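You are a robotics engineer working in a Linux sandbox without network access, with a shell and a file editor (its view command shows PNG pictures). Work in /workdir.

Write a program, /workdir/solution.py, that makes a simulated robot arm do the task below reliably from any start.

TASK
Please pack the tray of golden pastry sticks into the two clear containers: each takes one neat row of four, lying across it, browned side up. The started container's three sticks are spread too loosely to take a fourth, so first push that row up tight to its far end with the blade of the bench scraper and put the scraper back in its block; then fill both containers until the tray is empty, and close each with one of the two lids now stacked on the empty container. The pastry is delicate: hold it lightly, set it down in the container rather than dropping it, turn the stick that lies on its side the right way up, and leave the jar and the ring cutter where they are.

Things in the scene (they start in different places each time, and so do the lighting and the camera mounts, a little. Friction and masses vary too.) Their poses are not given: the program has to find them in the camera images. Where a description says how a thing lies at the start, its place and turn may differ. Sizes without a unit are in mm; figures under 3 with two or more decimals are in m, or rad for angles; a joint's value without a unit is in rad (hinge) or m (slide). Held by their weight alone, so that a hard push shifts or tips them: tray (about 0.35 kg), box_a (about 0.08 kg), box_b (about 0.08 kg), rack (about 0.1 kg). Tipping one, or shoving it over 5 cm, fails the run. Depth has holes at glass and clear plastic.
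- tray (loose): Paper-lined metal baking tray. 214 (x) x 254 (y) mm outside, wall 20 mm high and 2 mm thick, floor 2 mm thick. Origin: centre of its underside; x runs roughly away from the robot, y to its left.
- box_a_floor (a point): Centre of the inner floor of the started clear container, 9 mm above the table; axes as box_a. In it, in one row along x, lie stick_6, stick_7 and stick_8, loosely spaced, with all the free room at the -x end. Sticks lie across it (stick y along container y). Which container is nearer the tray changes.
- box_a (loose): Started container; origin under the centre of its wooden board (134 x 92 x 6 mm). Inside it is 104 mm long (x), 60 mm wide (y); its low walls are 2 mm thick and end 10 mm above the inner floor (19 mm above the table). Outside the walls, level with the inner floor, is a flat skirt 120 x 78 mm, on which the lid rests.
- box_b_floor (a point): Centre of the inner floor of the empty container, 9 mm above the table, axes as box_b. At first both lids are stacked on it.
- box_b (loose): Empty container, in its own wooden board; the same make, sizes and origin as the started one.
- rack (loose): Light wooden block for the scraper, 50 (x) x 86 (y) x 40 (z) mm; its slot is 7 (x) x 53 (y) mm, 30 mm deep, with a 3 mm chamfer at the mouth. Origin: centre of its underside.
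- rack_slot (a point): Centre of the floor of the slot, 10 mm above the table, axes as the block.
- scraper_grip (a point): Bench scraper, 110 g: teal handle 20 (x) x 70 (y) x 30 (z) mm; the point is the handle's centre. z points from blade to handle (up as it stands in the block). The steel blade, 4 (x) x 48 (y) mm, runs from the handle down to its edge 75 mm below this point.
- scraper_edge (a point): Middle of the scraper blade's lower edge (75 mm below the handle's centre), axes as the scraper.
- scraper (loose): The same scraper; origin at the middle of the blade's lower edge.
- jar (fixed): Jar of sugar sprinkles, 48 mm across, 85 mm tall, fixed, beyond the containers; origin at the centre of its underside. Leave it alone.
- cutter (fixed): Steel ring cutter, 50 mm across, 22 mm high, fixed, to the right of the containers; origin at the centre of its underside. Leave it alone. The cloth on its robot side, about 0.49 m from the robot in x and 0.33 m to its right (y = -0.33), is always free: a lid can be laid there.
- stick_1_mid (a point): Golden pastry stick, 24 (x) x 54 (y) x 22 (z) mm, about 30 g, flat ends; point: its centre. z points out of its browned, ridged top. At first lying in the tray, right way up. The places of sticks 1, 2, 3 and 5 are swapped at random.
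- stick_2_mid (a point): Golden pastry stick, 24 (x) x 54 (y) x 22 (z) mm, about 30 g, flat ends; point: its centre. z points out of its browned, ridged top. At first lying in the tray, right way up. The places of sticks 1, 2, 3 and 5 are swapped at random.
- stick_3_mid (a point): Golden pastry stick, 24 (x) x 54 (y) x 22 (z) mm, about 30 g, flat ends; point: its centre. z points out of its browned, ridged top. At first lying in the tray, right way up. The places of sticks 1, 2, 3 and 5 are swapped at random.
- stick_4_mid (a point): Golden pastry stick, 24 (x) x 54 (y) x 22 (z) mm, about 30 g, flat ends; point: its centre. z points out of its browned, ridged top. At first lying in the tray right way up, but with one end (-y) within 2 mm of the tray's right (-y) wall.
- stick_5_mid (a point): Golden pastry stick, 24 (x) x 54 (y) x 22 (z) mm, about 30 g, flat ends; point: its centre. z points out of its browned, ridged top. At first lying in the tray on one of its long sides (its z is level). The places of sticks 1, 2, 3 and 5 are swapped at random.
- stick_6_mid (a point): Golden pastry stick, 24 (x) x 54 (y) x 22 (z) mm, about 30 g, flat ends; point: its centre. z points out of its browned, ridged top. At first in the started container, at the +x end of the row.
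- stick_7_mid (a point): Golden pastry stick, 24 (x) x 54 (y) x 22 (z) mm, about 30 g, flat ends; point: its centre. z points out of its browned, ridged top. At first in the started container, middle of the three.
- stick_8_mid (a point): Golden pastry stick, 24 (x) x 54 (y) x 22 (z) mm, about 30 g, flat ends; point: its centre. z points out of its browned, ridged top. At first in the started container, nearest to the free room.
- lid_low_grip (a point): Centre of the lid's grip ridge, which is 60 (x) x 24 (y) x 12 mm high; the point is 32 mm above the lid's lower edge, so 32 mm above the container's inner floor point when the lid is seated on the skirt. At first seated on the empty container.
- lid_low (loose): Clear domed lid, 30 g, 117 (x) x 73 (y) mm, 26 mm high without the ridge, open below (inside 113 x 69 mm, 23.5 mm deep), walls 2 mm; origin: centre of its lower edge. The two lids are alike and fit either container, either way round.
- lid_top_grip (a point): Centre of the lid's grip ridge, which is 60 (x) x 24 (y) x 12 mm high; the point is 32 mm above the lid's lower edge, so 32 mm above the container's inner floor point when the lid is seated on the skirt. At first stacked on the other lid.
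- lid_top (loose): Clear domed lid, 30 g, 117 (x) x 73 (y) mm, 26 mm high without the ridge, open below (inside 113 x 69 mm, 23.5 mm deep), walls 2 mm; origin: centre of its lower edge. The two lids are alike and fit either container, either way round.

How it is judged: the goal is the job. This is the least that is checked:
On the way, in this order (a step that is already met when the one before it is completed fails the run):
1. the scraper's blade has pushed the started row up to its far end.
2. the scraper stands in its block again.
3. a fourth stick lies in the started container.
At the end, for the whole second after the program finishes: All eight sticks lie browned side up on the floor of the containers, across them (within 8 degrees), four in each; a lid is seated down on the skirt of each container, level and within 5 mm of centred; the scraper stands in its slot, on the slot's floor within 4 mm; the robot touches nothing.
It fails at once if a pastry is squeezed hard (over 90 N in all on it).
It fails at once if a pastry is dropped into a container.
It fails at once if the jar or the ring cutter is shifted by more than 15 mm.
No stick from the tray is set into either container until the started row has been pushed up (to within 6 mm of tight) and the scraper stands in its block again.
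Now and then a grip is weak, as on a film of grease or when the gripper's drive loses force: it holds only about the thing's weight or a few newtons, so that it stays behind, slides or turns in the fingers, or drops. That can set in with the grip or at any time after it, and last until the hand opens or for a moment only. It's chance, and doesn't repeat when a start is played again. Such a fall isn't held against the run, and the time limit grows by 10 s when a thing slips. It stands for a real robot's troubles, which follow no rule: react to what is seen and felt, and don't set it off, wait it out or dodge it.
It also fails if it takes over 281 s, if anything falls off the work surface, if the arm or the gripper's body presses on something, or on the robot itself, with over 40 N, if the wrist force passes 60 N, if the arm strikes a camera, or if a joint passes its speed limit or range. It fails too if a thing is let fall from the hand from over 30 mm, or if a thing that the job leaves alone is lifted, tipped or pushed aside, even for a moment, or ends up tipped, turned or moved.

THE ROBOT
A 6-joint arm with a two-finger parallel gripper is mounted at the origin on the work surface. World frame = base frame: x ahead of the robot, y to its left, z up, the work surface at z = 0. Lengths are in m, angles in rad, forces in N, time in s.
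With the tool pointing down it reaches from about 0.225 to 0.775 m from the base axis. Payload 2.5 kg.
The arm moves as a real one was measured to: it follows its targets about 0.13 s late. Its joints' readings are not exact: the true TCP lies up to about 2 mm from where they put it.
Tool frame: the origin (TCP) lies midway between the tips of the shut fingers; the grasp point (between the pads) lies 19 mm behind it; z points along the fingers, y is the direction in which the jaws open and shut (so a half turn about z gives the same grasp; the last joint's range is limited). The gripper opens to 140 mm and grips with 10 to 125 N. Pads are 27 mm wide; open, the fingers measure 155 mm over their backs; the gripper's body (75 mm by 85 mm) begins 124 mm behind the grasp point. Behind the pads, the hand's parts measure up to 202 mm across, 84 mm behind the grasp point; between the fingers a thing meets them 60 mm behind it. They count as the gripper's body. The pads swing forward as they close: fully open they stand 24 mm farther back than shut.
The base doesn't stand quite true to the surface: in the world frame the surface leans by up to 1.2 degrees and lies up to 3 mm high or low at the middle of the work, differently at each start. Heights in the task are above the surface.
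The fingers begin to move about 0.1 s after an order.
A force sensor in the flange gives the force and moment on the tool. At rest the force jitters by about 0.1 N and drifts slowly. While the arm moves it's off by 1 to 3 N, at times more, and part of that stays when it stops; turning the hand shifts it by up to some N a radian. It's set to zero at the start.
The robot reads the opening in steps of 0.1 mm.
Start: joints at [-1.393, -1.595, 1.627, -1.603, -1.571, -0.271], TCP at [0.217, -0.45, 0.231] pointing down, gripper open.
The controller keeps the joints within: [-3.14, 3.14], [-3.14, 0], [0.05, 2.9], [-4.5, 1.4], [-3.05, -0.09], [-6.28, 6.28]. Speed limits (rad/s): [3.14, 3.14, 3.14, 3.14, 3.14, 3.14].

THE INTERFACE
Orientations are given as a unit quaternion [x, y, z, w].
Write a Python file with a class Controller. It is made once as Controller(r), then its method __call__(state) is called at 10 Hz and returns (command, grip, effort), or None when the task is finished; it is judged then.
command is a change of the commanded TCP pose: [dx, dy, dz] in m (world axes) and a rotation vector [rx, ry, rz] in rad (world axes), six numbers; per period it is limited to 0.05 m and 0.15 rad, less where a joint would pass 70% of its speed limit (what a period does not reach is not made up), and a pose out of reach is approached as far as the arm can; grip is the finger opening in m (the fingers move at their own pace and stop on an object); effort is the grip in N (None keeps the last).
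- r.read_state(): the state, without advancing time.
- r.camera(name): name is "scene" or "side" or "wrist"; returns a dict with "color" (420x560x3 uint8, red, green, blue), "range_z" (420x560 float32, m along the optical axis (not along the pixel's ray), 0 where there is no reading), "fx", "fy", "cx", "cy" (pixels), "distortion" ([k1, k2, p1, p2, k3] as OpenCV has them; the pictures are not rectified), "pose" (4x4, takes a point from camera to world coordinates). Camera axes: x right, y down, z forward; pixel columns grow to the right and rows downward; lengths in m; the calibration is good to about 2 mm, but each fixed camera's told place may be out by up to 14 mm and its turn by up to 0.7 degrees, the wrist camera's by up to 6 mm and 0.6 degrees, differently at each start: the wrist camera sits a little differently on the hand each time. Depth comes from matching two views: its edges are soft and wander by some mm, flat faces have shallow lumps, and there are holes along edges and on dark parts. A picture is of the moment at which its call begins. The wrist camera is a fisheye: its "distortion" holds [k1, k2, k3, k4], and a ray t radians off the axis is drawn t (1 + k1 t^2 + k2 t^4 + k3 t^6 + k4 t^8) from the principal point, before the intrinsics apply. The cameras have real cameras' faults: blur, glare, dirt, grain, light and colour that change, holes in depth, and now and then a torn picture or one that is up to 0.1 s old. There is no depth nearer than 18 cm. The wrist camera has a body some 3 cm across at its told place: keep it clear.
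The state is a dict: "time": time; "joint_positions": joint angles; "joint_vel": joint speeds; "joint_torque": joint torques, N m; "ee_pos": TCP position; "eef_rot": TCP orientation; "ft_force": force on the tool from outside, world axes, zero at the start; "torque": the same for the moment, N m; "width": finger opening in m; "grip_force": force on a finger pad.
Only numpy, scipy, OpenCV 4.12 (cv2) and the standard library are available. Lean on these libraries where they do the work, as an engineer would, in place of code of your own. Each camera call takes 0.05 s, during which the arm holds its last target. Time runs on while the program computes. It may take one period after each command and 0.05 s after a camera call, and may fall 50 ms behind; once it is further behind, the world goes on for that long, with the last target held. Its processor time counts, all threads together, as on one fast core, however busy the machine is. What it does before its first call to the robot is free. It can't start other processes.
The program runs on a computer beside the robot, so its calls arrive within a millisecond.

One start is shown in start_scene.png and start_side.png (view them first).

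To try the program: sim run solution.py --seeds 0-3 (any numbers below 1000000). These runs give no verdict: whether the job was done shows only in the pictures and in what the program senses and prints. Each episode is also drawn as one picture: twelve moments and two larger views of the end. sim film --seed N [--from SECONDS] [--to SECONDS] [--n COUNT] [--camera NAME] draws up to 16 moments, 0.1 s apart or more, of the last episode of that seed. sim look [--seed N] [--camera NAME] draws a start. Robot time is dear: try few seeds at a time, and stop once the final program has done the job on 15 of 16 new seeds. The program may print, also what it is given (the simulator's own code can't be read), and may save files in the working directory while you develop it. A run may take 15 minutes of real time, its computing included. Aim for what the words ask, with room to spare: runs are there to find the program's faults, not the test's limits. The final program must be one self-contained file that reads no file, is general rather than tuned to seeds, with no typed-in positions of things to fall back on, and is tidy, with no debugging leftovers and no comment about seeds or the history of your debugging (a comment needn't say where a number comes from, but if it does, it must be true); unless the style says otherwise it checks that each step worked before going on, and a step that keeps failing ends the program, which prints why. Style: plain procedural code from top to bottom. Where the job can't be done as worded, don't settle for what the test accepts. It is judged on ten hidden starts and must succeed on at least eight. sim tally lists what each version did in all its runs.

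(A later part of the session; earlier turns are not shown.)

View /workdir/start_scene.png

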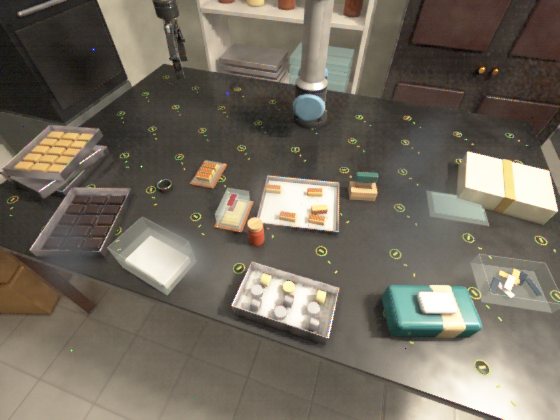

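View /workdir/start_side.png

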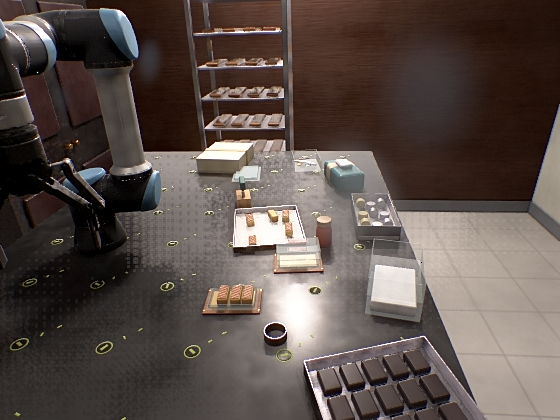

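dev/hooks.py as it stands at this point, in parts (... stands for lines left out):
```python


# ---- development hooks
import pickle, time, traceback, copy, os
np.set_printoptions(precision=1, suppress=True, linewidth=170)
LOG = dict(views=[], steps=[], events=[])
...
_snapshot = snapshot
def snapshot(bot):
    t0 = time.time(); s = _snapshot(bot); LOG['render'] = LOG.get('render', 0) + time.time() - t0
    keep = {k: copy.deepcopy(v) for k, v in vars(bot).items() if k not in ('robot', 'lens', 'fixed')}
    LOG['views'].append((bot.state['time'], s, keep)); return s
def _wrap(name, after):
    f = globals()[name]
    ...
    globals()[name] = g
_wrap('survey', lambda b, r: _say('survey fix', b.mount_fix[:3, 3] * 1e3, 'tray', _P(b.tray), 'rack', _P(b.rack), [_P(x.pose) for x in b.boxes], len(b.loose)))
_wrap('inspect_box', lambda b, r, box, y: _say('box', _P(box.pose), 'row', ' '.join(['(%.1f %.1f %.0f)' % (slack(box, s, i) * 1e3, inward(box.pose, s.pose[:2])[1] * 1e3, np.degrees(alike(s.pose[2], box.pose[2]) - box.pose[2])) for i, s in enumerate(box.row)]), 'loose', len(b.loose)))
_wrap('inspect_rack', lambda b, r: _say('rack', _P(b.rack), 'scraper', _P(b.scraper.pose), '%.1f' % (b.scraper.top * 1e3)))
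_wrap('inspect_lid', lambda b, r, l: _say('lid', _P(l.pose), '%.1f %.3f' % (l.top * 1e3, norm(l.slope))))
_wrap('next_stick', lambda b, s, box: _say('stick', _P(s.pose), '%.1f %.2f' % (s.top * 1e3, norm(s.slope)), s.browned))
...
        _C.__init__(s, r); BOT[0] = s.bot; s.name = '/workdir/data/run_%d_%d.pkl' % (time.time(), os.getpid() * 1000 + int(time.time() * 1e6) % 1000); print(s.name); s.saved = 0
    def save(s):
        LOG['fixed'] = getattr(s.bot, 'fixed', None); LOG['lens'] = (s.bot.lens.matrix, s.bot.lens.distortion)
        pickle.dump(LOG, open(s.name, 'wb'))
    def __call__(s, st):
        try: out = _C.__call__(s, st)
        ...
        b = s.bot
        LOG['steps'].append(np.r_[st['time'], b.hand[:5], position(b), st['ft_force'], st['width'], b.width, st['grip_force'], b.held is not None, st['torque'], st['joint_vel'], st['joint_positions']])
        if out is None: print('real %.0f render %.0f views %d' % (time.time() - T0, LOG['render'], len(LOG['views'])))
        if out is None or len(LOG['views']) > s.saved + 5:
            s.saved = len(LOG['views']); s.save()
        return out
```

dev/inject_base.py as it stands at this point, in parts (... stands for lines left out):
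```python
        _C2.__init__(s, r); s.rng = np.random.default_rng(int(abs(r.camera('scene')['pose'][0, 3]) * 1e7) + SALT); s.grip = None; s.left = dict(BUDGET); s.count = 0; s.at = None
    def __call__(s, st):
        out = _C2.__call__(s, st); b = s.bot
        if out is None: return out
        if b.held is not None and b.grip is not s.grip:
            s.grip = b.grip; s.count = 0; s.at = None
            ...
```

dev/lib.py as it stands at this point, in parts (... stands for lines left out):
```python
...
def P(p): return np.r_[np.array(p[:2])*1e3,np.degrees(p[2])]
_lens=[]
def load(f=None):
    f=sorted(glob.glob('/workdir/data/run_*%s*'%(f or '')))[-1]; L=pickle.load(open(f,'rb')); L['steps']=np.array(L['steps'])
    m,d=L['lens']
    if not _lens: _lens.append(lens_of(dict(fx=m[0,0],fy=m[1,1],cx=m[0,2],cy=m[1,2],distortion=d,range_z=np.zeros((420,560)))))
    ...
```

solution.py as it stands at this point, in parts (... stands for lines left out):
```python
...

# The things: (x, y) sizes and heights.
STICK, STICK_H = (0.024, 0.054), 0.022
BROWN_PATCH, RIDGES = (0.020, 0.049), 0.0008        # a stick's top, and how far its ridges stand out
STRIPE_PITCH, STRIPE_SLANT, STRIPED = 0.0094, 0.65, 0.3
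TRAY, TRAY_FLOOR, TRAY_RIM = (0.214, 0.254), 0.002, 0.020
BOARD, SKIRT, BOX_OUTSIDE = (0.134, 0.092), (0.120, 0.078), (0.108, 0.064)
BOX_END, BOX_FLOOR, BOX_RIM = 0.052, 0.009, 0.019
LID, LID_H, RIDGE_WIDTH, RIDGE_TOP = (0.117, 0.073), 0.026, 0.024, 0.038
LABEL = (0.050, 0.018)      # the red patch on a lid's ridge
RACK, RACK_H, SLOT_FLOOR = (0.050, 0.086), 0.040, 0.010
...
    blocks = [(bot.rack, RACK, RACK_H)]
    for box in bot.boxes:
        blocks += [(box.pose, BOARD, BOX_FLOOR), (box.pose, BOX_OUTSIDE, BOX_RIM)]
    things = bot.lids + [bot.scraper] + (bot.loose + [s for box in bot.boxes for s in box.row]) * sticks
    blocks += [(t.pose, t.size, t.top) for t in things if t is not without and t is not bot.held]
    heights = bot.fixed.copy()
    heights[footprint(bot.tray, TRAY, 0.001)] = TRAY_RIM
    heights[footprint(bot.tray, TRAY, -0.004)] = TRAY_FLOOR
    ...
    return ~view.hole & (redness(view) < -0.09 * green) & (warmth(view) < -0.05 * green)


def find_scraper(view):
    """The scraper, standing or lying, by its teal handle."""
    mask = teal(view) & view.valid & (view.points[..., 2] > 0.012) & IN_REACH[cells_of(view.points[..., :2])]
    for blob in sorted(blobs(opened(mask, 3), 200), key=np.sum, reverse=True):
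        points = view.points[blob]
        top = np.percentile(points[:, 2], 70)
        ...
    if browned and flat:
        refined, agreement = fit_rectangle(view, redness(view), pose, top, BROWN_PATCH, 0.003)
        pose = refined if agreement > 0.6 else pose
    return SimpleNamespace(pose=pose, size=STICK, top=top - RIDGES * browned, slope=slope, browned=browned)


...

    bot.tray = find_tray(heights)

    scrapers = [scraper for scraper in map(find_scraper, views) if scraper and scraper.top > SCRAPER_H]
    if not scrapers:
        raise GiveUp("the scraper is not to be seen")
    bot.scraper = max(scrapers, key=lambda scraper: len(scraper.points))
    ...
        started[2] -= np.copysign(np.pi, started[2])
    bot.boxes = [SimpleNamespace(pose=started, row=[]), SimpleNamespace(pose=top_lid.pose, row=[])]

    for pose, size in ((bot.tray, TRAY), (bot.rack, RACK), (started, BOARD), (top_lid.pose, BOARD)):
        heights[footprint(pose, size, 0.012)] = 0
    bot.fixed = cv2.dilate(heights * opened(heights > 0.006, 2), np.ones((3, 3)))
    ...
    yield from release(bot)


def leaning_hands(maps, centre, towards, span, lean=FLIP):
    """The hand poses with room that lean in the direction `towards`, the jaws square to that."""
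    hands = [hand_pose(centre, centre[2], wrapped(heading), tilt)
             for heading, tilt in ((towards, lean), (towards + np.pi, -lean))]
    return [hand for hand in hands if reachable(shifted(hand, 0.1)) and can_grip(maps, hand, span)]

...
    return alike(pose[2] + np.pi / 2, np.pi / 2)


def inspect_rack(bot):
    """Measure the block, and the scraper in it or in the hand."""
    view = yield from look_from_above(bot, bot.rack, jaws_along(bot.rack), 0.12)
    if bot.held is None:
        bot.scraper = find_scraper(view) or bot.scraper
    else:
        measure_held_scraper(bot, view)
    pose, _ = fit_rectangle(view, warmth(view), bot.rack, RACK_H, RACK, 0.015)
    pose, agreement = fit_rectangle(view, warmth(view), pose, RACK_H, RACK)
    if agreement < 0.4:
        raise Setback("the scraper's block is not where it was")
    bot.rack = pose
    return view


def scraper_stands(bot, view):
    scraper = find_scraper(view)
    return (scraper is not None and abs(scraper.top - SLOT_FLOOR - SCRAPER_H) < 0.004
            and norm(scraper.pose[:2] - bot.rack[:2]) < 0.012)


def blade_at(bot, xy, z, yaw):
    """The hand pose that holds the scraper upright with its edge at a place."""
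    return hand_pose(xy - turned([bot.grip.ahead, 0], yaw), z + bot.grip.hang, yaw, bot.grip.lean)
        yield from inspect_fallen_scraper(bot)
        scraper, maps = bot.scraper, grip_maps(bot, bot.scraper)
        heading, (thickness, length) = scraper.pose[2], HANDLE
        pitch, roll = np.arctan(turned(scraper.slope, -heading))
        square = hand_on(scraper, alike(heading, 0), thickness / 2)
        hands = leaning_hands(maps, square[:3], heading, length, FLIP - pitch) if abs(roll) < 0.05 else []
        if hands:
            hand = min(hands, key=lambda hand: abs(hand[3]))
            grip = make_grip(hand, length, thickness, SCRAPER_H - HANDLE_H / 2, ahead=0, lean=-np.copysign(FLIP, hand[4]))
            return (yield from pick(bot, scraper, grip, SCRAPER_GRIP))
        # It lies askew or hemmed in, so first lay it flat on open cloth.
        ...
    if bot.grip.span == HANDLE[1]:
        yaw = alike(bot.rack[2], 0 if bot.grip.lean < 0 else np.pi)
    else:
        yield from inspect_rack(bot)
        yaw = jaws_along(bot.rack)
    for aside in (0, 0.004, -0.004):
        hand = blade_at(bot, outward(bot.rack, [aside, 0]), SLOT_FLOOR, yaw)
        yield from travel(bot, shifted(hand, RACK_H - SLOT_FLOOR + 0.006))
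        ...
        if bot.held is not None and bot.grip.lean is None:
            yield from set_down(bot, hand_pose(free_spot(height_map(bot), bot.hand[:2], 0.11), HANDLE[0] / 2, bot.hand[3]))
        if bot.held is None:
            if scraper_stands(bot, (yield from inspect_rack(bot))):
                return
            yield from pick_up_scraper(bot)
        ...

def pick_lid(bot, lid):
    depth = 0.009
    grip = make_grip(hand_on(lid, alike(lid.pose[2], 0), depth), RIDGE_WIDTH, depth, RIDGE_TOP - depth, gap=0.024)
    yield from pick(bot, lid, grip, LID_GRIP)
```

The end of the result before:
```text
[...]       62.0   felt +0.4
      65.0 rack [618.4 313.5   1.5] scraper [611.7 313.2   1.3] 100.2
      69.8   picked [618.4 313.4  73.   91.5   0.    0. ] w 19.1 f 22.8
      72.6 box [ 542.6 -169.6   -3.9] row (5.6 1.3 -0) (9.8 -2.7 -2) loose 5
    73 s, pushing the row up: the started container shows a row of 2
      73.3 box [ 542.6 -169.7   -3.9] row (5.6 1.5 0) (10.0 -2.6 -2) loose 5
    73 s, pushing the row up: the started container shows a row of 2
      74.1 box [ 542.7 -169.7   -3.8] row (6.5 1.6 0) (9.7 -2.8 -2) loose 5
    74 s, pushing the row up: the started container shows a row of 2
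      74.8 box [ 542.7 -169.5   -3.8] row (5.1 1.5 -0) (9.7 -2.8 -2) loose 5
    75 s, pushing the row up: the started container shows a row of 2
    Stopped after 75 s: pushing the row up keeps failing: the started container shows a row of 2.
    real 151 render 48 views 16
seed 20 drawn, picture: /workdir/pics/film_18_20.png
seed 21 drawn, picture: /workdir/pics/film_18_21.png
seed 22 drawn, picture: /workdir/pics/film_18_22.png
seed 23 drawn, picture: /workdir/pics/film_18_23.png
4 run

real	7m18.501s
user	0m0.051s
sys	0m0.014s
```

```bash
cd /workdir; rm data/run_1799225689* data/run_1799226548* ; python3 - <<'E'
h=open('solution.py').read()
def rep(a,b):
    global h
    assert h.count(a)>=1,a
    h=h.replace(a,b)
rep('''    things = bot.lids + [bot.scraper] + (bot.loose + [s for box in bot.boxes for s in box.row]) * sticks
    blocks += [(t.pose, t.size, t.top) for t in things if t is not without and t is not bot.held]
''','''    for lid in bot.lids:
        if lid is not bot.held:
            blocks += [(lid.pose, LID, lid.top - RIDGE_TOP + LID_H), (lid.pose, RIDGE, lid.top)]
    things = [bot.scraper] + (bot.loose + [s for box in bot.boxes for s in box.row] if sticks else [])
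    blocks += [(t.pose, t.size, t.top) for t in things if t is not without and t is not bot.held]
''')
rep("LID, LID_H, RIDGE_WIDTH, RIDGE_TOP = (0.117, 0.073), 0.026, 0.024, 0.038","LID, LID_H, RIDGE, RIDGE_TOP = (0.117, 0.073), 0.026, (0.060, 0.024), 0.038")
rep("RIDGE_WIDTH","RIDGE[1]")
rep("BROWN_PATCH, RIDGES =","BROWN_PATCH, STRIPE_H =");rep("top - RIDGES * browned","top - STRIPE_H * browned")
rep("    for pose, size in ((bot.tray, TRAY)","    heights[count == 0] = 0.008     # what no view shows does not count as free cloth\n    for pose, size in ((bot.tray, TRAY)")
rep('''def find_scraper(view):
    """The scraper, standing or lying, by its teal handle."""
    mask = teal(view) & view.valid & (view.points[..., 2] > 0.012) & IN_REACH[cells_of(view.points[..., :2])]
''','''def find_scraper(view, within):
    """The scraper, standing or lying in some part of the map, by its teal handle."""
    mask = teal(view) & view.valid & (view.points[..., 2] > 0.012) & within[cells_of(view.points[..., :2])]
''')
rep("    scrapers = [scraper for scraper in map(find_scraper, views) if scraper and scraper.top > SCRAPER_H]\n","    scrapers = [scraper for view in views if (scraper := find_scraper(view, IN_REACH)) and scraper.top > SCRAPER_H]\n")
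a=h.index("def inspect_rack("); b=h.index("def blade_at(")
h=h[:a]+'''def inspect_rack(bot):
    view = yield from look_from_above(bot, bot.rack, jaws_along(bot.rack), 0.12)
    pose, _ = fit_rectangle(view, warmth(view), bot.rack, RACK_H, RACK, 0.015)
    pose, agreement = fit_rectangle(view, warmth(view), pose, RACK_H, RACK)
    if agreement < 0.4:
        raise Setback("the scraper's block is not where it was")
    bot.rack = pose
    return view


def scraper_stands(bot):
    """Look whether the scraper stands on the floor of its slot."""
    view = yield from inspect_rack(bot)
    scraper = find_scraper(view, footprint(bot.rack, RACK, 0.02))
    if scraper is None:
        return False
    bot.scraper = scraper
    return abs(scraper.top - SLOT_FLOOR - SCRAPER_H) < 0.004 and norm(scraper.pose[:2] - bot.rack[:2]) < 0.014


'''+h[b:]
rep("if scraper_stands(bot, (yield from inspect_rack(bot))):","if (yield from scraper_stands(bot)):")
rep("        scraper = find_scraper(view)\n        if scraper is None:\n            raise","        scraper = find_scraper(view, IN_REACH & (bot.fixed < 0.012))\n        if scraper is None:\n            raise")
rep("        yield from inspect_rack(bot)\n        yaw = jaws","        measure_held_scraper(bot, (yield from inspect_rack(bot)))\n        yaw = jaws")
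rep("        pitch, roll = np.arctan(turned(scraper.slope, -heading))\n","")
rep("leaning_hands(maps, square[:3], heading, length, FLIP - pitch) if abs(roll) < 0.05 else []","leaning_hands(maps, square[:3], heading, length) if level(scraper) else []")
rep("lean=-np.copysign(FLIP, hand[4]))","lean=-hand[4])")
rep("def leaning_hands(maps, centre, towards, span, lean=FLIP):","def leaning_hands(maps, centre, towards, span):")
rep("((towards, lean), (towards + np.pi, -lean))","((towards, FLIP), (towards + np.pi, -FLIP))")
rep("for aside in (0, 0.004, -0.004):","for aside in (0, -0.004, 0.004, -0.008, 0.008):")
open('solution.py','w').write(h)
s=open('dev/hooks.py').read()
s=s.replace("    LOG['views'].append((bot.state['time'], s, keep)); return s","    s2 = copy.copy(s); s2.depth = np.uint16(s.depth.clip(0, 1.3) * 50000); LOG['views'].append((bot.state['time'], s2, keep)); return s")
s=s.replace("pickle.dump(LOG, open(s.name, 'wb'))","open(s.name, 'wb').write(zlib.compress(pickle.dumps(dict(LOG, views=LOG['views'][-55:])), 1))").replace("import pickle,","import zlib, pickle,")
s=s.replace("if out is None or len(LOG['views']) > s.saved + 5:","if out is None:")
s=s.replace("_wrap('inspect_rack', lambda b, r: _say('rack', _P(b.rack), 'scraper', _P(b.scraper.pose), '%.1f' % (b.scraper.top * 1e3)))","_wrap('scraper_stands', lambda b, r: _say('rack', _P(b.rack), 'scraper', _P(b.scraper.pose), '%.1f' % (b.scraper.top * 1e3), r))")
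s=s.replace("keep = {k: copy.deepcopy(v) for k, v in vars(bot).items() if k not in ('robot', 'lens', 'fixed')}","keep = copy.deepcopy({k: v for k, v in vars(bot).items() if k not in ('robot', 'lens', 'fixed')})")
open('dev/hooks.py','w').write(s)
s=open('dev/lib.py').read()
s=s.replace("L=pickle.load(open(f,'rb'));","import zlib; raw=open(f,'rb').read(); L=pickle.loads(zlib.decompress(raw) if raw[0]==0x78 else raw); [setattr(v[1],'depth',np.float32(v[1].depth/50000)) for v in L['views'] if v[1].depth.dtype==np.uint16];")
open('dev/lib.py','w').write(s)
s=open('dev/inject_base.py').read()
open('dev/inject_base.py','w').write(s)
E
wc solution.py; sed -n 1,680p solution.py
```

```text
 1306  7546 60714 solution.py
"""Pack the pastry sticks into the two containers and close them.

Everything is measured with the wrist camera, which is first calibrated against the
cloth.  Positions are in the table frame (z = 0 on the surface), in metres and radians.
A hand pose is [x, y, z, yaw, tilt, roll]: the TCP, the heading of the hand's camera side,
and the hand's lean towards that side and sideways.  A thing's pose is [x, y, yaw]; `top`
is the height of its upper face, and `slope` that face's rise along the table's x and y.
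Functions that move the arm are generators and yield one command per control period.
"""
from itertools import combinations, product
from types import SimpleNamespace

import cv2
import numpy as np
from numpy.linalg import inv, norm
from scipy.ndimage import gaussian_filter1d, uniform_filter1d
from scipy.optimize import least_squares
from scipy.spatial.transform import Rotation

cv2.setNumThreads(1)

# The things: (x, y) sizes and heights.
STICK, STICK_H = (0.024, 0.054), 0.022
BROWN_PATCH, STRIPE_H = (0.020, 0.049), 0.0008        # a stick's top, and how far its ridges stand out
STRIPE_PITCH, STRIPE_SLANT, STRIPED = 0.0094, 0.65, 0.3
TRAY, TRAY_FLOOR, TRAY_RIM = (0.214, 0.254), 0.002, 0.020
BOARD, SKIRT, BOX_OUTSIDE = (0.134, 0.092), (0.120, 0.078), (0.108, 0.064)
BOX_END, BOX_FLOOR, BOX_RIM = 0.052, 0.009, 0.019
LID, LID_H, RIDGE, RIDGE_TOP = (0.117, 0.073), 0.026, (0.060, 0.024), 0.038
LABEL = (0.050, 0.018)      # the red patch on a lid's ridge
RACK, RACK_H, SLOT_FLOOR = (0.050, 0.086), 0.040, 0.010
HANDLE, HANDLE_H, HANDLE_ROUNDING = (0.020, 0.070), 0.030, 0.0015
SCRAPER_H, BLADE_THICKNESS = 0.090, 0.004
LID_PARK = (0.49, -0.33)    # the task gives this piece of cloth as free
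ROW = 4

# The arm.
PERIOD = 0.1
FAST, RISE, NEAR, CREEP, TOUCH = 0.35, 0.18, 0.06, 0.014, 0.005     # m/s
TURN = np.array([1.3, 0.9, 0.9])                                    # rad/s in yaw, tilt and roll
STICK_GRIP, LID_GRIP, SCRAPER_GRIP = 10, 15, 22                     # N
CONTACT, BUMP = 2.5, 12.0                                           # N
GAP = 0.014                 # how much wider than a stick the fingers open
PAD_OFFSET = -0.002         # the pads are wider than a stick: they stand out away from the row
FLIP = np.pi / 4            # the hand's lean before and after a quarter turn
ASKEW = 0.1                 # edges are measured more finely if they cross the pixel rows
WORK_MIDDLE = (0.52, 0.0)
SURVEY = [(0.5, -0.15, -90), (0.5, -0.15, 0), (0.5, -0.15, 90), (0.5, 0.28, 90), (0.48, 0.2, 0)]
SURVEY_Z, LOOK_Z = 0.16, 0.07
FRINGE = 0.005              # the wrist lens's chromatic aberration, measured in its pictures
TRIES = 5

# The height map.
CELL = 0.002
MAP_ORIGIN, MAP_SHAPE = np.array([0.14, -0.60]), (400, 640)
MAP_XY = MAP_ORIGIN + CELL * np.moveaxis(np.indices(MAP_SHAPE), 0, -1)
IN_REACH = (norm(MAP_XY, axis=-1) > 0.25) & (norm(MAP_XY, axis=-1) < 0.83)


class Setback(Exception):
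    """A step went wrong and may be tried again."""


class GiveUp(Exception):
    """The job cannot go on."""


# ------------------------------------------------------------------ geometry

def rigid(rotation, position):
    matrix = np.eye(4)
    matrix[:3, :3], matrix[:3, 3] = rotation.as_matrix(), position
    return matrix


def apply(matrix, points):
    points = np.asarray(points)
    return cv2.transform(points.reshape(-1, 1, 3), matrix[:3]).reshape(points.shape)


def hand_pose(xy, z, yaw, tilt=0.0, roll=0.0):
    return np.array([xy[0], xy[1], z, yaw, tilt, roll], float)


def hand_matrix(hand):
    return rigid(Rotation.from_euler("ZYX", hand[3:] + [0, 0, np.pi]), hand[:3])


def level(thing):
    return norm(thing.slope) < 0.07


def hand_on(thing, yaw, below, offset=0.0):
    """The hand pose square to a thing's upper face, the TCP `below` it and `offset` along the heading."""
    normal = np.r_[np.zeros(2) if level(thing) else -turned(thing.slope, -yaw), 1]
    normal /= norm(normal)
    hand = hand_pose(thing.pose, thing.top, yaw, np.arctan2(normal[0], normal[2]), -np.arcsin(normal[1]))
    hand[:3] = apply(hand_matrix(hand), [offset, 0.0, below])
    return hand


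def tool_matrix(state):
    return rigid(Rotation.from_quat(state["eef_rot"]), state["ee_pos"])


def plane_frame(slope_x, slope_y, height):
    return rigid(Rotation.from_rotvec([slope_y, -slope_x, 0]), [0, 0, height])


def turned(xy, yaw):
    c, s = np.cos(yaw), np.sin(yaw)
    return np.asarray(xy) @ np.array([[c, s], [-s, c]])


def outward(pose, xy):
    """Table coordinates of points given in a thing's own axes."""
    return turned(xy, pose[2]) + pose[:2]


def inward(pose, xy):
    """A thing's own coordinates of points given in the table's axes."""
    return turned(np.asarray(xy) - pose[:2], -pose[2])


def alike(yaw, near):
    """Of a heading and its half turns, the one closest to `near`."""
    return near + (yaw - near + np.pi / 2) % np.pi - np.pi / 2


def wrapped(angle):
    return (angle + np.pi) % (2 * np.pi) - np.pi


def with_z(xy, z):
    return np.concatenate([xy, np.broadcast_to(z, xy.shape[:-1])[..., None]], axis=-1)


def patch(half_x, half_y, step=0.001):
    """A grid of points that covers a centred rectangle."""
    return np.stack(np.meshgrid(np.arange(-half_x, half_x + step / 2, step),
                                np.arange(-half_y, half_y + step / 2, step), indexing="ij"), axis=-1)


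def fit_plane(points, bands):
    """Slopes and height of the plane through most of the points, and which lie on it."""
    basis = np.c_[points[:, :2], np.ones(len(points))]
    error = points[:, 2] - np.median(points[:, 2])
    for band in bands:
        on = np.abs(error) < band
        plane = np.linalg.lstsq(basis[on], points[on, 2], rcond=None)[0]
        error = points[:, 2] - basis @ plane
    return plane, on


def pad_retreat(width):
    """How far the finger tips stand behind the TCP at this opening."""
    return 0.1 * (1 - np.sqrt(1 - (width / 0.2 - 0.049) ** 2))


def reachable(hand):
    """Whether the arm has this pose well within its elbow and wrist ranges."""
    pointing = hand_matrix(hand)[:3, 2]
    wrist = hand[:3] - 0.344 * pointing
    if norm(wrist[:2]) < 0.22:
        return False
    pan = np.arctan2(wrist[1], wrist[0]) - np.arcsin(0.134 / norm(wrist[:2]))
    sideways = np.array([-np.sin(pan), np.cos(pan), 0])
    link = np.cross(pointing, sideways)
    stretch = norm(wrist - 0.1 * link / norm(link) - 0.134 * sideways - [0, 0, 0.163])
    return 0.25 < stretch < 0.77 and norm(link) > 0.5


# ------------------------------------------------------------------ pictures

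def middle_of_three(a, b, c):
    return np.maximum(np.minimum(a, b), np.minimum(np.maximum(a, b), c))


def lens_of(shot):
    """The fisheye's constants and the ray of each pixel, at unit depth."""
    matrix = np.array([[shot["fx"], 0, shot["cx"]], [0, shot["fy"], shot["cy"]], [0, 0, 1]])
    distortion = np.asarray(shot["distortion"], float)
    pixels = np.moveaxis(np.indices(shot["range_z"].shape)[::-1], 0, -1).astype(float)
    rays = cv2.fisheye.undistortPoints(pixels.reshape(-1, 1, 2), matrix, distortion).reshape(pixels.shape)
    return SimpleNamespace(matrix=matrix, distortion=distortion, rays=with_z(rays, 1.0).astype(np.float32),
                           usable=norm(rays, axis=-1) < 1.5)


def snapshot(bot):
    """The median of three pictures, which drops torn ones and most of the grain."""
    shots = [bot.robot.camera("wrist") for _ in range(3)]
    if bot.lens is None:
        bot.lens = lens_of(shots[0])
    return SimpleNamespace(color=middle_of_three(*(s["color"] for s in shots)),
                           depth=middle_of_three(*(s["range_z"] for s in shots)),
                           told=np.array(shots[-1]["pose"]), tool=tool_matrix(bot.robot.read_state()))


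def without_fringes(color):
    """The lens draws red a little larger than green, and blue a little smaller: undo that."""
    rows, columns = color.shape[:2]
    middle = ((columns - 1) / 2, (rows - 1) / 2)
    return cv2.merge([cv2.warpAffine(np.float32(channel), cv2.getRotationMatrix2D(middle, 0, scale), (columns, rows))
                      for channel, scale in zip(cv2.split(color), (1 - FRINGE, 1, 1 + FRINGE))])


def make_view(bot, shot):
    """A snapshot as colours and table-frame points."""
    camera = inv(bot.table) @ shot.told @ bot.mount_fix
    in_camera = bot.lens.rays * (shot.depth * np.float32(bot.depth_scale))[..., None]
    in_tool = apply(inv(shot.tool) @ shot.told @ bot.mount_fix, in_camera)
    fingers = (in_tool[..., 2] < 0.008) & (np.abs(in_tool[..., 0]) < 0.025) & (shot.depth > 0)
    fingers = cv2.dilate(fingers.astype(np.uint8), np.ones((7, 7))) > 0
    return SimpleNamespace(lens=bot.lens, camera=camera, color=without_fringes(shot.color),
                           points=apply(camera, in_camera), hole=shot.depth == 0, fingers=fingers,
                           valid=(shot.depth > 0) & bot.lens.usable & ~fingers)


def sample(view, image, points):
    """The values of an image where it shows a 2-D array of table-frame points."""
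    in_camera = apply(inv(view.camera), points)
    flat = (in_camera[..., :2] / np.maximum(in_camera[..., 2:], 0.01)).reshape(-1, 1, 2)
    pixels = cv2.fisheye.distortPoints(flat, view.lens.matrix, view.lens.distortion)
    pixels = pixels.reshape(points.shape[:-1] + (2,)).astype(np.float32)
    return cv2.remap(np.asarray(image, np.float32), pixels, None, cv2.INTER_LINEAR)


def warmth(view):
    return view.color[..., 0] - view.color[..., 2]


def redness(view):
    return view.color[..., 0] - view.color[..., 1]


def blobs(mask, least):
    """The connected parts of a mask that have at least so many cells, as masks."""
    count, labels, stats, _ = cv2.connectedComponentsWithStats(mask.astype(np.uint8), connectivity=4)
    return [labels == i for i in range(1, count) if stats[i, cv2.CC_STAT_AREA] >= least]


def opened(mask, cells):
    return cv2.morphologyEx(mask.astype(np.uint8), cv2.MORPH_OPEN, np.ones((cells, cells))) > 0


def as_rectangle(xy, size):
    """The pose of the rectangle around some points, and how far its sides are from `size`."""
    centre, sides, angle = cv2.minAreaRect(np.float32(xy * 1000))
    sides, yaw = np.array(sides) / 1000, np.radians(angle)
    if (sides[0] > sides[1]) != (size[0] > size[1]):
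        sides, yaw = sides[::-1], yaw + np.pi / 2
    return np.r_[np.array(centre) / 1000, alike(yaw, 0)], np.abs(sides - size).max()


def fit_rectangle(view, image, pose, z, size, search=0.004):
    """Refine a level rectangle's pose on the edges of an image that is brighter inside it.

    Returns the pose and the share of the outline that agrees with it.
    """
    half, offsets = np.array(size) / 2, np.arange(-search, search + 1e-6, 0.00025)
    stations, normals = [], []
    for axis, sign in product((0, 1), (-1, 1)):
        normal, along = sign * np.eye(2)[axis], np.eye(2)[1 - axis]
        length = half[1 - axis] - 0.006
        for s in np.linspace(-length, length, max(3, int(length / 0.003))):
            stations.append(normal * half + s * along)
            normals.append(normal)
    stations, normals = np.array(stations), np.array(normals)
    tangents = turned(normals, np.pi / 2)
    probes = (stations[:, None, None] + np.linspace(-0.003, 0.003, 7)[:, None, None] * tangents[:, None, None]
              + offsets[:, None] * normals[:, None, None])
    model = np.c_[normals, -(stations * tangents).sum(axis=1), np.ones(len(normals))]
    pose = np.array(pose, float)
    for _ in range(3):
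        values = sample(view, image, with_z(outward(pose, probes.reshape(-1, len(offsets), 2)), z))
        fall = -gaussian_filter1d(values.reshape(probes.shape[:3]).mean(axis=1), 3, axis=1, order=1, mode="nearest")
        edge, strength = offsets[fall.argmax(axis=1)], fall.max(axis=1)
        sharp = strength > max(0.25 * np.percentile(strength, 75), 1e-6)
        weight = sharp * 1.0
        for scale in (0.002, 0.001, 0.0007, 0.0005, 0.0005):
            # The second term holds still what missing edges leave open.
            shift = np.linalg.solve((model.T * weight) @ model + np.diag([0.2, 0.2, 2e-5, 1]), (model.T * weight) @ edge)
            error = edge - model @ shift
            weight = sharp / (1 + (error / scale) ** 2) ** 2
        pose = np.r_[outward(pose, shift[:2]), pose[2] + shift[2]]
    return pose, np.mean(sharp & (np.abs(error) < 0.001))


def inside(xy, size, grow=0.0):
    """1 within a centred rectangle and 0 outside it, with an edge one map cell wide."""
    depth = np.minimum(size[0] / 2 - np.abs(xy[..., 0]), size[1] / 2 - np.abs(xy[..., 1]))
    return np.clip((depth + grow) / CELL + 0.5, 0, 1)


def turned_kernels(size, layers, degrees, step=CELL):
    """A rectangle's kernel, a sum of (weight, growth) layers, for each of several headings."""
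    radius = step * np.ceil((norm(size) / 2 + 0.012) / step)
    grid = patch(radius, radius, step)
    return [(yaw, np.float32(sum(weight * inside(turned(grid, -yaw), size, grow) for weight, grow in layers)))
            for yaw in np.radians(degrees)]


FACE_GRID = patch(0.007, 0.019)
STICK_KERNELS = turned_kernels(STICK, [(1.4, 0), (-0.4, 0.004)], np.arange(-90, 90, 4))
RIM_KERNELS = turned_kernels(TRAY, [(1, 0.003), (-1, -0.005)], np.arange(-90, 90, 3), 2 * CELL)
BOARD_KERNELS = turned_kernels(BOARD, [(4, 0.001), (-3, 0.009)], np.arange(-90, 90, 5), 2 * CELL)


def best_match(image, xy, kernels):
    """The best score of any of the kernels on a map whose cells lie at `xy`, and its pose."""
    best = -np.inf, None
    for yaw, kernel in kernels:
        score = cv2.filter2D(np.float32(image), -1, kernel, borderType=cv2.BORDER_CONSTANT)
        cell = np.unravel_index(score.argmax(), score.shape)
        if score[cell] > best[0]:
            best = score[cell], np.r_[xy[cell], yaw]
    return best


# ------------------------------------------------------------------ the height map

def cells_of(xy):
    index = np.rint((np.asarray(xy) - MAP_ORIGIN) / CELL).astype(int)
    return np.clip(index[..., 0], 0, MAP_SHAPE[0] - 1), np.clip(index[..., 1], 0, MAP_SHAPE[1] - 1)


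def heights_seen(view):
    """The highest point that a view shows in each map cell, -1 where it shows none."""
    points = view.points[view.valid & (view.points[..., 2] < 0.15)]
    heights = np.full(MAP_SHAPE, -1, np.float32)
    np.maximum.at(heights, cells_of(points[:, :2]), points[:, 2])
    return np.where(heights > -1, heights, cv2.dilate(heights, np.ones((3, 3))))


def footprint(pose, size, grow=0.0):
    corners = outward(pose, (np.array(size) / 2 + grow) * [(1, 1), (1, -1), (-1, -1), (-1, 1)])
    polygon = np.int32(np.rint((corners - MAP_ORIGIN)[:, ::-1] / CELL * 16))
    return cv2.fillConvexPoly(np.zeros(MAP_SHAPE, np.uint8), polygon, 1, shift=4) > 0


def height_map(bot, without=None, sticks=True):
    """The heights of all that is on the table, as last seen."""
    blocks = [(bot.rack, RACK, RACK_H)]
    for box in bot.boxes:
< truncated lines 346-401 >
...view, view.hole, pose, BOX_FLOOR, SKIRT, 0.015)
    return fit_rectangle(view, view.hole, pose, BOX_FLOOR, SKIRT)


def find_lids(view):
    """The lids, by their labels: islands of depth in the hole that the clear plastic leaves."""
    lids = []
    for blob in blobs(opened(~view.hole, 3), 200):
        if blob.sum() > 4000 or not view.valid[blob].all():
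            continue
        points = view.points[blob]
        plane, _ = fit_plane(points, (0.02, 0.004, 0.003))
        top = plane @ np.r_[points[:, :2].mean(axis=0), 1]
        rays = points - view.camera[:3, 3]
        xy = view.camera[:2, 3] + rays[:, :2] * (top - view.camera[2, 3]) / rays[:, 2:]
        pose, misfit = as_rectangle(xy, LABEL)
        if misfit < 0.008 and 0.03 < top < 0.09 and redness(view)[blob].mean() > 15:
            pose, _ = fit_rectangle(view, ~view.hole, pose, top, LABEL)
            lids.append(SimpleNamespace(pose=pose, size=LID, top=top, slope=plane[:2]))
    return lids


def teal(view):
    green = view.color[..., 1]
    return ~view.hole & (redness(view) < -0.09 * green) & (warmth(view) < -0.05 * green)


def find_scraper(view, within):
    """The scraper, standing or lying in some part of the map, by its teal handle."""
    mask = teal(view) & view.valid & (view.points[..., 2] > 0.012) & within[cells_of(view.points[..., :2])]
    for blob in sorted(blobs(opened(mask, 3), 200), key=np.sum, reverse=True):
        points = view.points[blob]
        top = np.percentile(points[:, 2], 70)
        pose, misfit = as_rectangle(points[points[:, 2] > top - 0.012, :2], HANDLE)
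        if misfit < 0.03:
            if top > SCRAPER_H:
                pose, _ = fit_rectangle(view, -redness(view), pose, top - 0.002, HANDLE)
            return SimpleNamespace(pose=pose, size=HANDLE, top=top, points=points)
    return None


def measure_held_scraper(bot, view):
    """Update the grip from the top of the handle, in case it has slid or turned in the fingers."""
    points = apply(inv(hand_matrix(bot.hand)), view.points[teal(view)])
    points = points[(np.abs(points) < [0.06, 0.006, 0.04]).all(axis=1)]
    if len(points) < 150:
        return
    plane, _ = fit_plane(points[points[:, 0] < np.percentile(points[:, 0], 98) - 0.005], (0.01, 0.003, 0.002))
    lean = -np.arctan(plane[0])
    along, down = turned(points[:, ::2], lean).T
    top = plane[2] * np.cos(lean)
    front = np.percentile(along[np.abs(down - top) < 0.002], 98) + HANDLE_ROUNDING
    bot.grip.lean, bot.grip.ahead, bot.grip.hang = lean, front - HANDLE[1] / 2, top + SCRAPER_H


def measure_fallen_scraper(bot, view):
    """Add to a lying scraper the side that its blade is on, and the slopes of the handle's upper face."""
    scraper, known = bot.scraper, height_map(bot, without=bot.scraper)

    def blade_evidence(side):
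        xy = outward(scraper.pose, patch(0.015, 0.018) + [side * 0.04, 0])
        heights = sample(view, np.where(view.hole, 1, view.points[..., 2]), with_z(xy, scraper.top / 2))
        return np.mean(heights > known[cells_of(xy)] + 0.003)

    if blade_evidence(1) > blade_evidence(-1):
        scraper.pose[2] = wrapped(scraper.pose[2] + np.pi)
    size = HANDLE_H, HANDLE[1]
    scraper.pose, _ = fit_rectangle(view, -redness(view), scraper.pose, scraper.top - 0.002, size)
    local = inward(scraper.pose, scraper.points[:, :2])
    plane, _ = fit_plane(with_z(local, scraper.points[:, 2])[inside(local, size, -0.005) > 0.5], (0.02, 0.004, 0.002))
    scraper.slope, scraper.top = turned(plane[:2], scraper.pose[2]), plane[2]
    scraper.size = 2 * SCRAPER_H - HANDLE_H, HANDLE[1]


def stripes(view, points):
    """How well a face, given by its points at FACE_GRID, shows the ridges of the browned top (0 to 1)."""
    green = sample(view, view.color[..., 1], points)
    green = cv2.GaussianBlur(green, (0, 0), 1) - cv2.GaussianBlur(green, (0, 0), 4)
    waves = (np.exp(2j * np.pi * (FACE_GRID[..., 1] - slant * FACE_GRID[..., 0]) / STRIPE_PITCH)
             for slant in STRIPE_SLANT + np.array([-0.2, 0, 0.2]))
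    return max(abs((green * wave).mean()) for wave in waves) * np.sqrt(2) / np.hypot(green.std(), 0.7)


def measure_stick(view, pose):
    """A stick's exact pose, the height and slope of its upper face, and whether that is browned."""
    near = view.points[view.valid & (np.abs(view.points[..., 0] - pose[0]) < 0.03)
                       & (np.abs(view.points[..., 1] - pose[1]) < 0.03)]
    local = inward(pose, near[:, :2])
    middle = with_z(local, near[:, 2])[inside(local, STICK, -0.005) > 0.5]
    if len(middle) < 30:
        return None
    plane, _ = fit_plane(middle, (0.02, 0.004, 0.003))
    top, slope = plane[2], turned(plane[:2], pose[2])
    flat = norm(slope) < 0.15
    if flat:
        pose, _ = fit_rectangle(view, np.where(view.hole, 0, view.points[..., 2]), pose, top, STICK)
    face = with_z(outward(pose, FACE_GRID), top + FACE_GRID @ plane[:2])
    if sample(view, redness(view), face).mean() < -8:
        return None
    browned = stripes(view, face) > STRIPED
    if browned and flat:
        refined, agreement = fit_rectangle(view, redness(view), pose, top, BROWN_PATCH, 0.003)
        pose = refined if agreement > 0.6 else pose
    return SimpleNamespace(pose=pose, size=STICK, top=top - STRIPE_H * browned, slope=slope, browned=browned)


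def find_sticks(bot, view, radius):
    """The sticks around the point below the camera: stick-sized plateaus above all else."""
    window = tuple(slice(low, high) for low, high in zip(cells_of(view.camera[:2, 3] - radius),
                                                         cells_of(view.camera[:2, 3] + radius)))
    xy, heights = MAP_XY[window], heights_seen(view)[window]
    others = cv2.dilate(height_map(bot, sticks=False)[window], np.ones((3, 3)))
    plateau = (heights > 0.016) & (heights > others + np.where(others > TRAY_RIM + 0.001, 0.006, 0.001))
    plateau &= (heights > cv2.dilate(heights, np.ones((5, 5))) - 0.007) & (heights < 0.1) & IN_REACH[window]
    sticks = []
    for blob in blobs(opened(plateau, 3), 120):
        rows, columns = np.nonzero(blob)
        crop = np.s_[rows.min():rows.max() + 1, columns.min():columns.max() + 1]
        left, kernels = blob[crop], STICK_KERNELS
        for box in bot.boxes:
            # Two sticks side by side make a square; in a container they more likely lie across it.
            if inside(inward(box.pose, xy[blob].mean(axis=0)), BOX_OUTSIDE):
                kernels = kernels + [(yaw, 1.1 * kernel) for yaw, kernel in STICK_KERNELS
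                                     if abs(alike(yaw, box.pose[2]) - box.pose[2]) < 0.08]
        while left.sum() > 120:
            _, pose = best_match(left, xy[crop], kernels)
            covered = inside(inward(pose, xy[crop]), STICK) > 0.5
            stick = measure_stick(view, pose) if (left & covered).sum() > 190 else None
            if stick is None:
                break
            sticks.append(stick)
            left = left & (inside(inward(stick.pose, xy[crop]), STICK) < 0.5)
    return sticks


def in_full_sight(view, xy, radius):
    """Whether a stick here would be near the middle of the view and clear of the fingers."""
    x, y, z = apply(inv(view.camera), np.r_[xy, STICK_H])
    return norm(xy - view.camera[:2, 3]) < radius and y / z < -0.06


def note_sticks(bot, view, radius=0.13):
    """Bring the list of sticks that are not yet packed up to date from a view."""
    packed = [stick for box in bot.boxes for stick in box.row]
    seen = [stick for stick in find_sticks(bot, view, radius + 0.04)
            if in_full_sight(view, stick.pose[:2], radius)
            and all(norm(stick.pose[:2] - p.pose[:2]) > 0.012 or stick.top > p.top + 0.008 for p in packed)]
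    bot.loose = seen + [stick for stick in bot.loose if not in_full_sight(view, stick.pose[:2], radius - 0.005)
                        and all(norm(stick.pose[:2] - s.pose[:2]) > 0.015 for s in seen)]


def find_tray(heights):
    """The tray, by its thin rim."""
    rim = (heights > 0.008) & (heights < 0.023) & IN_REACH
    rim &= ~opened(rim, 7)
    _, pose = best_match(rim[::2, ::2], MAP_XY[::2, ::2], RIM_KERNELS)

    def off_rim(pose, xy):
        return (np.abs(inward(pose, xy)) - np.array(TRAY) / 2).max(axis=-1) + 0.001

    xy = MAP_XY[rim][np.abs(off_rim(pose, MAP_XY[rim])) < 0.008]
    if len(xy) < sum(TRAY) * 2 / CELL:
        raise GiveUp("the tray is not to be seen")
    return least_squares(off_rim, pose, args=(xy,), loss="soft_l1", f_scale=0.002).x


def find_layout(bot, views):
    """Find every thing in the survey, and keep the rest of the table as fixed heights."""
    maps = np.sort([heights_seen(view) for view in views], axis=0)
    count = (maps > -1).sum(axis=0)
    heights = np.take_along_axis(maps, (len(views) - 1 - count // 2)[None], axis=0)[0].clip(0)

    bot.tray = find_tray(heights)

    scrapers = [scraper for view in views if (scraper := find_scraper(view, IN_REACH)) and scraper.top > SCRAPER_H]
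    if not scrapers:
        raise GiveUp("the scraper is not to be seen")
    bot.scraper = max(scrapers, key=lambda scraper: len(scraper.points))
    bot.rack = bot.scraper.pose

    stacks = [lid for view in views for lid in find_lids(view)
              if abs(lid.top - (BOX_FLOOR + LID_H + RIDGE_TOP)) < 0.008]
    low = (heights > 0.004) & (heights < 0.035) & IN_REACH
    _, started = best_match(low[::2, ::2], MAP_XY[::2, ::2], BOARD_KERNELS)
    started, agreement = max((measure_box(view, started) for view in views), key=lambda f: f[1])
    if not stacks or agreement < 0.5:
        raise GiveUp("the two containers are not to be seen")
    top_lid = min(stacks, key=lambda lid: norm(lid.pose[:2] - np.median([s.pose[:2] for s in stacks], axis=0)))
    bot.lids = [top_lid, SimpleNamespace(pose=top_lid.pose, size=LID, top=BOX_FLOOR + RIDGE_TOP)]
    # The started container's x axis points away from its free room.
    row = footprint(started, BOX_OUTSIDE) & (heights > BOX_RIM + 0.005)
    if inward(started, MAP_XY[row])[:, 0].mean() < 0:
        started[2] -= np.copysign(np.pi, started[2])
    bot.boxes = [SimpleNamespace(pose=started, row=[]), SimpleNamespace(pose=top_lid.pose, row=[])]

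    heights[count == 0] = 0.008     # what no view shows does not count as free cloth
    for pose, size in ((bot.tray, TRAY), (bot.rack, RACK), (started, BOARD), (top_lid.pose, BOARD)):
        heights[footprint(pose, size, 0.012)] = 0
    bot.fixed = cv2.dilate(heights * opened(heights > 0.006, 2), np.ones((3, 3)))
    for view in views:
        note_sticks(bot, view, 0.24)


# ------------------------------------------------------------------ calibration

def cloth_picture(bot, shot):
    """The bare cloth of one snapshot: its plane, some of its points, and its pattern on the map."""
    view = make_view(bot, shot)
    low = view.valid & (np.abs(view.points[..., 2]) < 0.03)
    points = view.points[low][::40]
    plane, on = fit_plane(points, (0.03, 0.008, 0.004, 0.002, 0.002))
    points = apply(inv(view.camera), points[on][::6])
    height = apply(inv(plane_frame(*plane)), view.points)[..., 2]
    bare = cv2.medianBlur(np.uint8(low & (np.abs(height) < 0.004)), 5)
    view.camera = inv(plane_frame(*plane)) @ view.camera
    grid = with_z(MAP_XY, 0.0)
    gray = sample(view, view.color[..., :2].mean(axis=-1), grid)
    usable = (sample(view, bare, grid) > 0.99) & (norm(MAP_XY - view.camera[:2, 3], axis=-1) < view.camera[2, 3])
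    return SimpleNamespace(told=shot.told, camera=view.camera, plane=plane, points=points,
                           pattern=cv2.GaussianBlur(gray, (0, 0), 0.8) - cv2.GaussianBlur(gray, (0, 0), 4),
                           usable=cv2.erode(np.uint8(usable), np.ones((19, 19)), borderValue=0) > 0)


def matched_marks(first, second):
    """Marks on the cloth that two pictures both show, as points in each camera's axes."""
    half, slide, pairs = 9, 11, []
    energy = cv2.GaussianBlur(first.pattern ** 2, (0, 0), 4)
    peaks = (energy == cv2.dilate(energy, np.ones((15, 15)))) & first.usable & second.usable
    for i, j in np.argwhere(peaks):
        mark = cv2.getRectSubPix(first.pattern, (2 * half + 1,) * 2, (float(j), float(i)))
        area = cv2.getRectSubPix(second.pattern, (2 * (half + slide) + 1,) * 2, (float(j), float(i)))
        score = cv2.matchTemplate(area, mark, cv2.TM_CCOEFF_NORMED)
        u, v = np.unravel_index(score.argmax(), score.shape)
        if score[u, v] > 0.8 and 0 < min(u, v) and max(u, v) < 2 * slide:
            fine = [(a - c) / (2 * (a - 2 * b + c)) for a, b, c in (score[u - 1:u + 2, v], score[u, v - 1:v + 2])]
            moved = MAP_XY[i, j] + (np.array([u, v]) - slide + fine) * CELL
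            pairs.append([apply(inv(first.camera), np.r_[MAP_XY[i, j], 0]), apply(inv(second.camera), np.r_[moved, 0])])
    return np.array(pairs)


def calibrate(bot, shots):
    """Solve for the camera's true mount, its depth scale and the table's plane.

    They are right when all snapshots agree on where the cloth and its marks are.  The
    mount's offset along the fingers cannot be seen this way; touch_table() measures it.
    """
    pictures = [cloth_picture(bot, shot) for shot in shots]
    matches = [(i, j, matched_marks(pictures[i], pictures[j])) for i, j in combinations(range(len(shots)), 2)]
    matches = [match for match in matches if len(match[2])]
    if sum(len(match[2]) for match in matches) < 12:
        raise GiveUp("too few marks on the cloth to calibrate the camera")

    def on_cloth(camera, points):
        rays = points @ camera[:3, :3].T
        return camera[:2, 3] - rays[:, :2] * camera[2, 3] / rays[:, 2:]

    def residuals(x):
        mount_fix = rigid(Rotation.from_rotvec(x[3:6]), x[:3])
        cameras = [inv(plane_frame(*x[7:])) @ picture.told @ mount_fix for picture in pictures]
        marks = [(on_cloth(cameras[i], pairs[:, 0]) - on_cloth(cameras[j], pairs[:, 1])).ravel() / 0.0004
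                 for i, j, pairs in matches]
        depths = [apply(camera, np.float64(picture.points) * (1 + x[6]))[:, 2] / 0.003
                  for camera, picture in zip(cameras, pictures)]
        return np.concatenate(marks + depths + [x[:7] / 0.01])

    x = least_squares(residuals, np.r_[np.zeros(7), pictures[0].plane], loss="soft_l1", x_scale=0.001).x
    bot.mount_fix = rigid(Rotation.from_rotvec(x[3:6]), x[:3])
    bot.depth_scale, bot.table = 1 + x[6], plane_frame(*x[7:])
    bot.hand[:3] = apply(inv(bot.table), bot.target[:3, 3])


def touch_table(bot):
    """Touch the cloth with the shut fingers, and correct all heights by what is felt."""
    spot = free_spot(height_map(bot), WORK_MIDDLE, 0.07)
    bot.width = 0
    yield from travel(bot, hand_pose(spot, 0.012, bot.hand[3]))
    felt = yield from feel_down(bot, 0.012, 0.024)
    if felt is None:
        raise GiveUp("the table is not where the camera shows it")
    bot.table = bot.table @ plane_frame(0, 0, felt)
    bot.mount_fix = inv(bot.told_mount) @ plane_frame(0, 0, -felt) @ bot.told_mount @ bot.mount_fix
```

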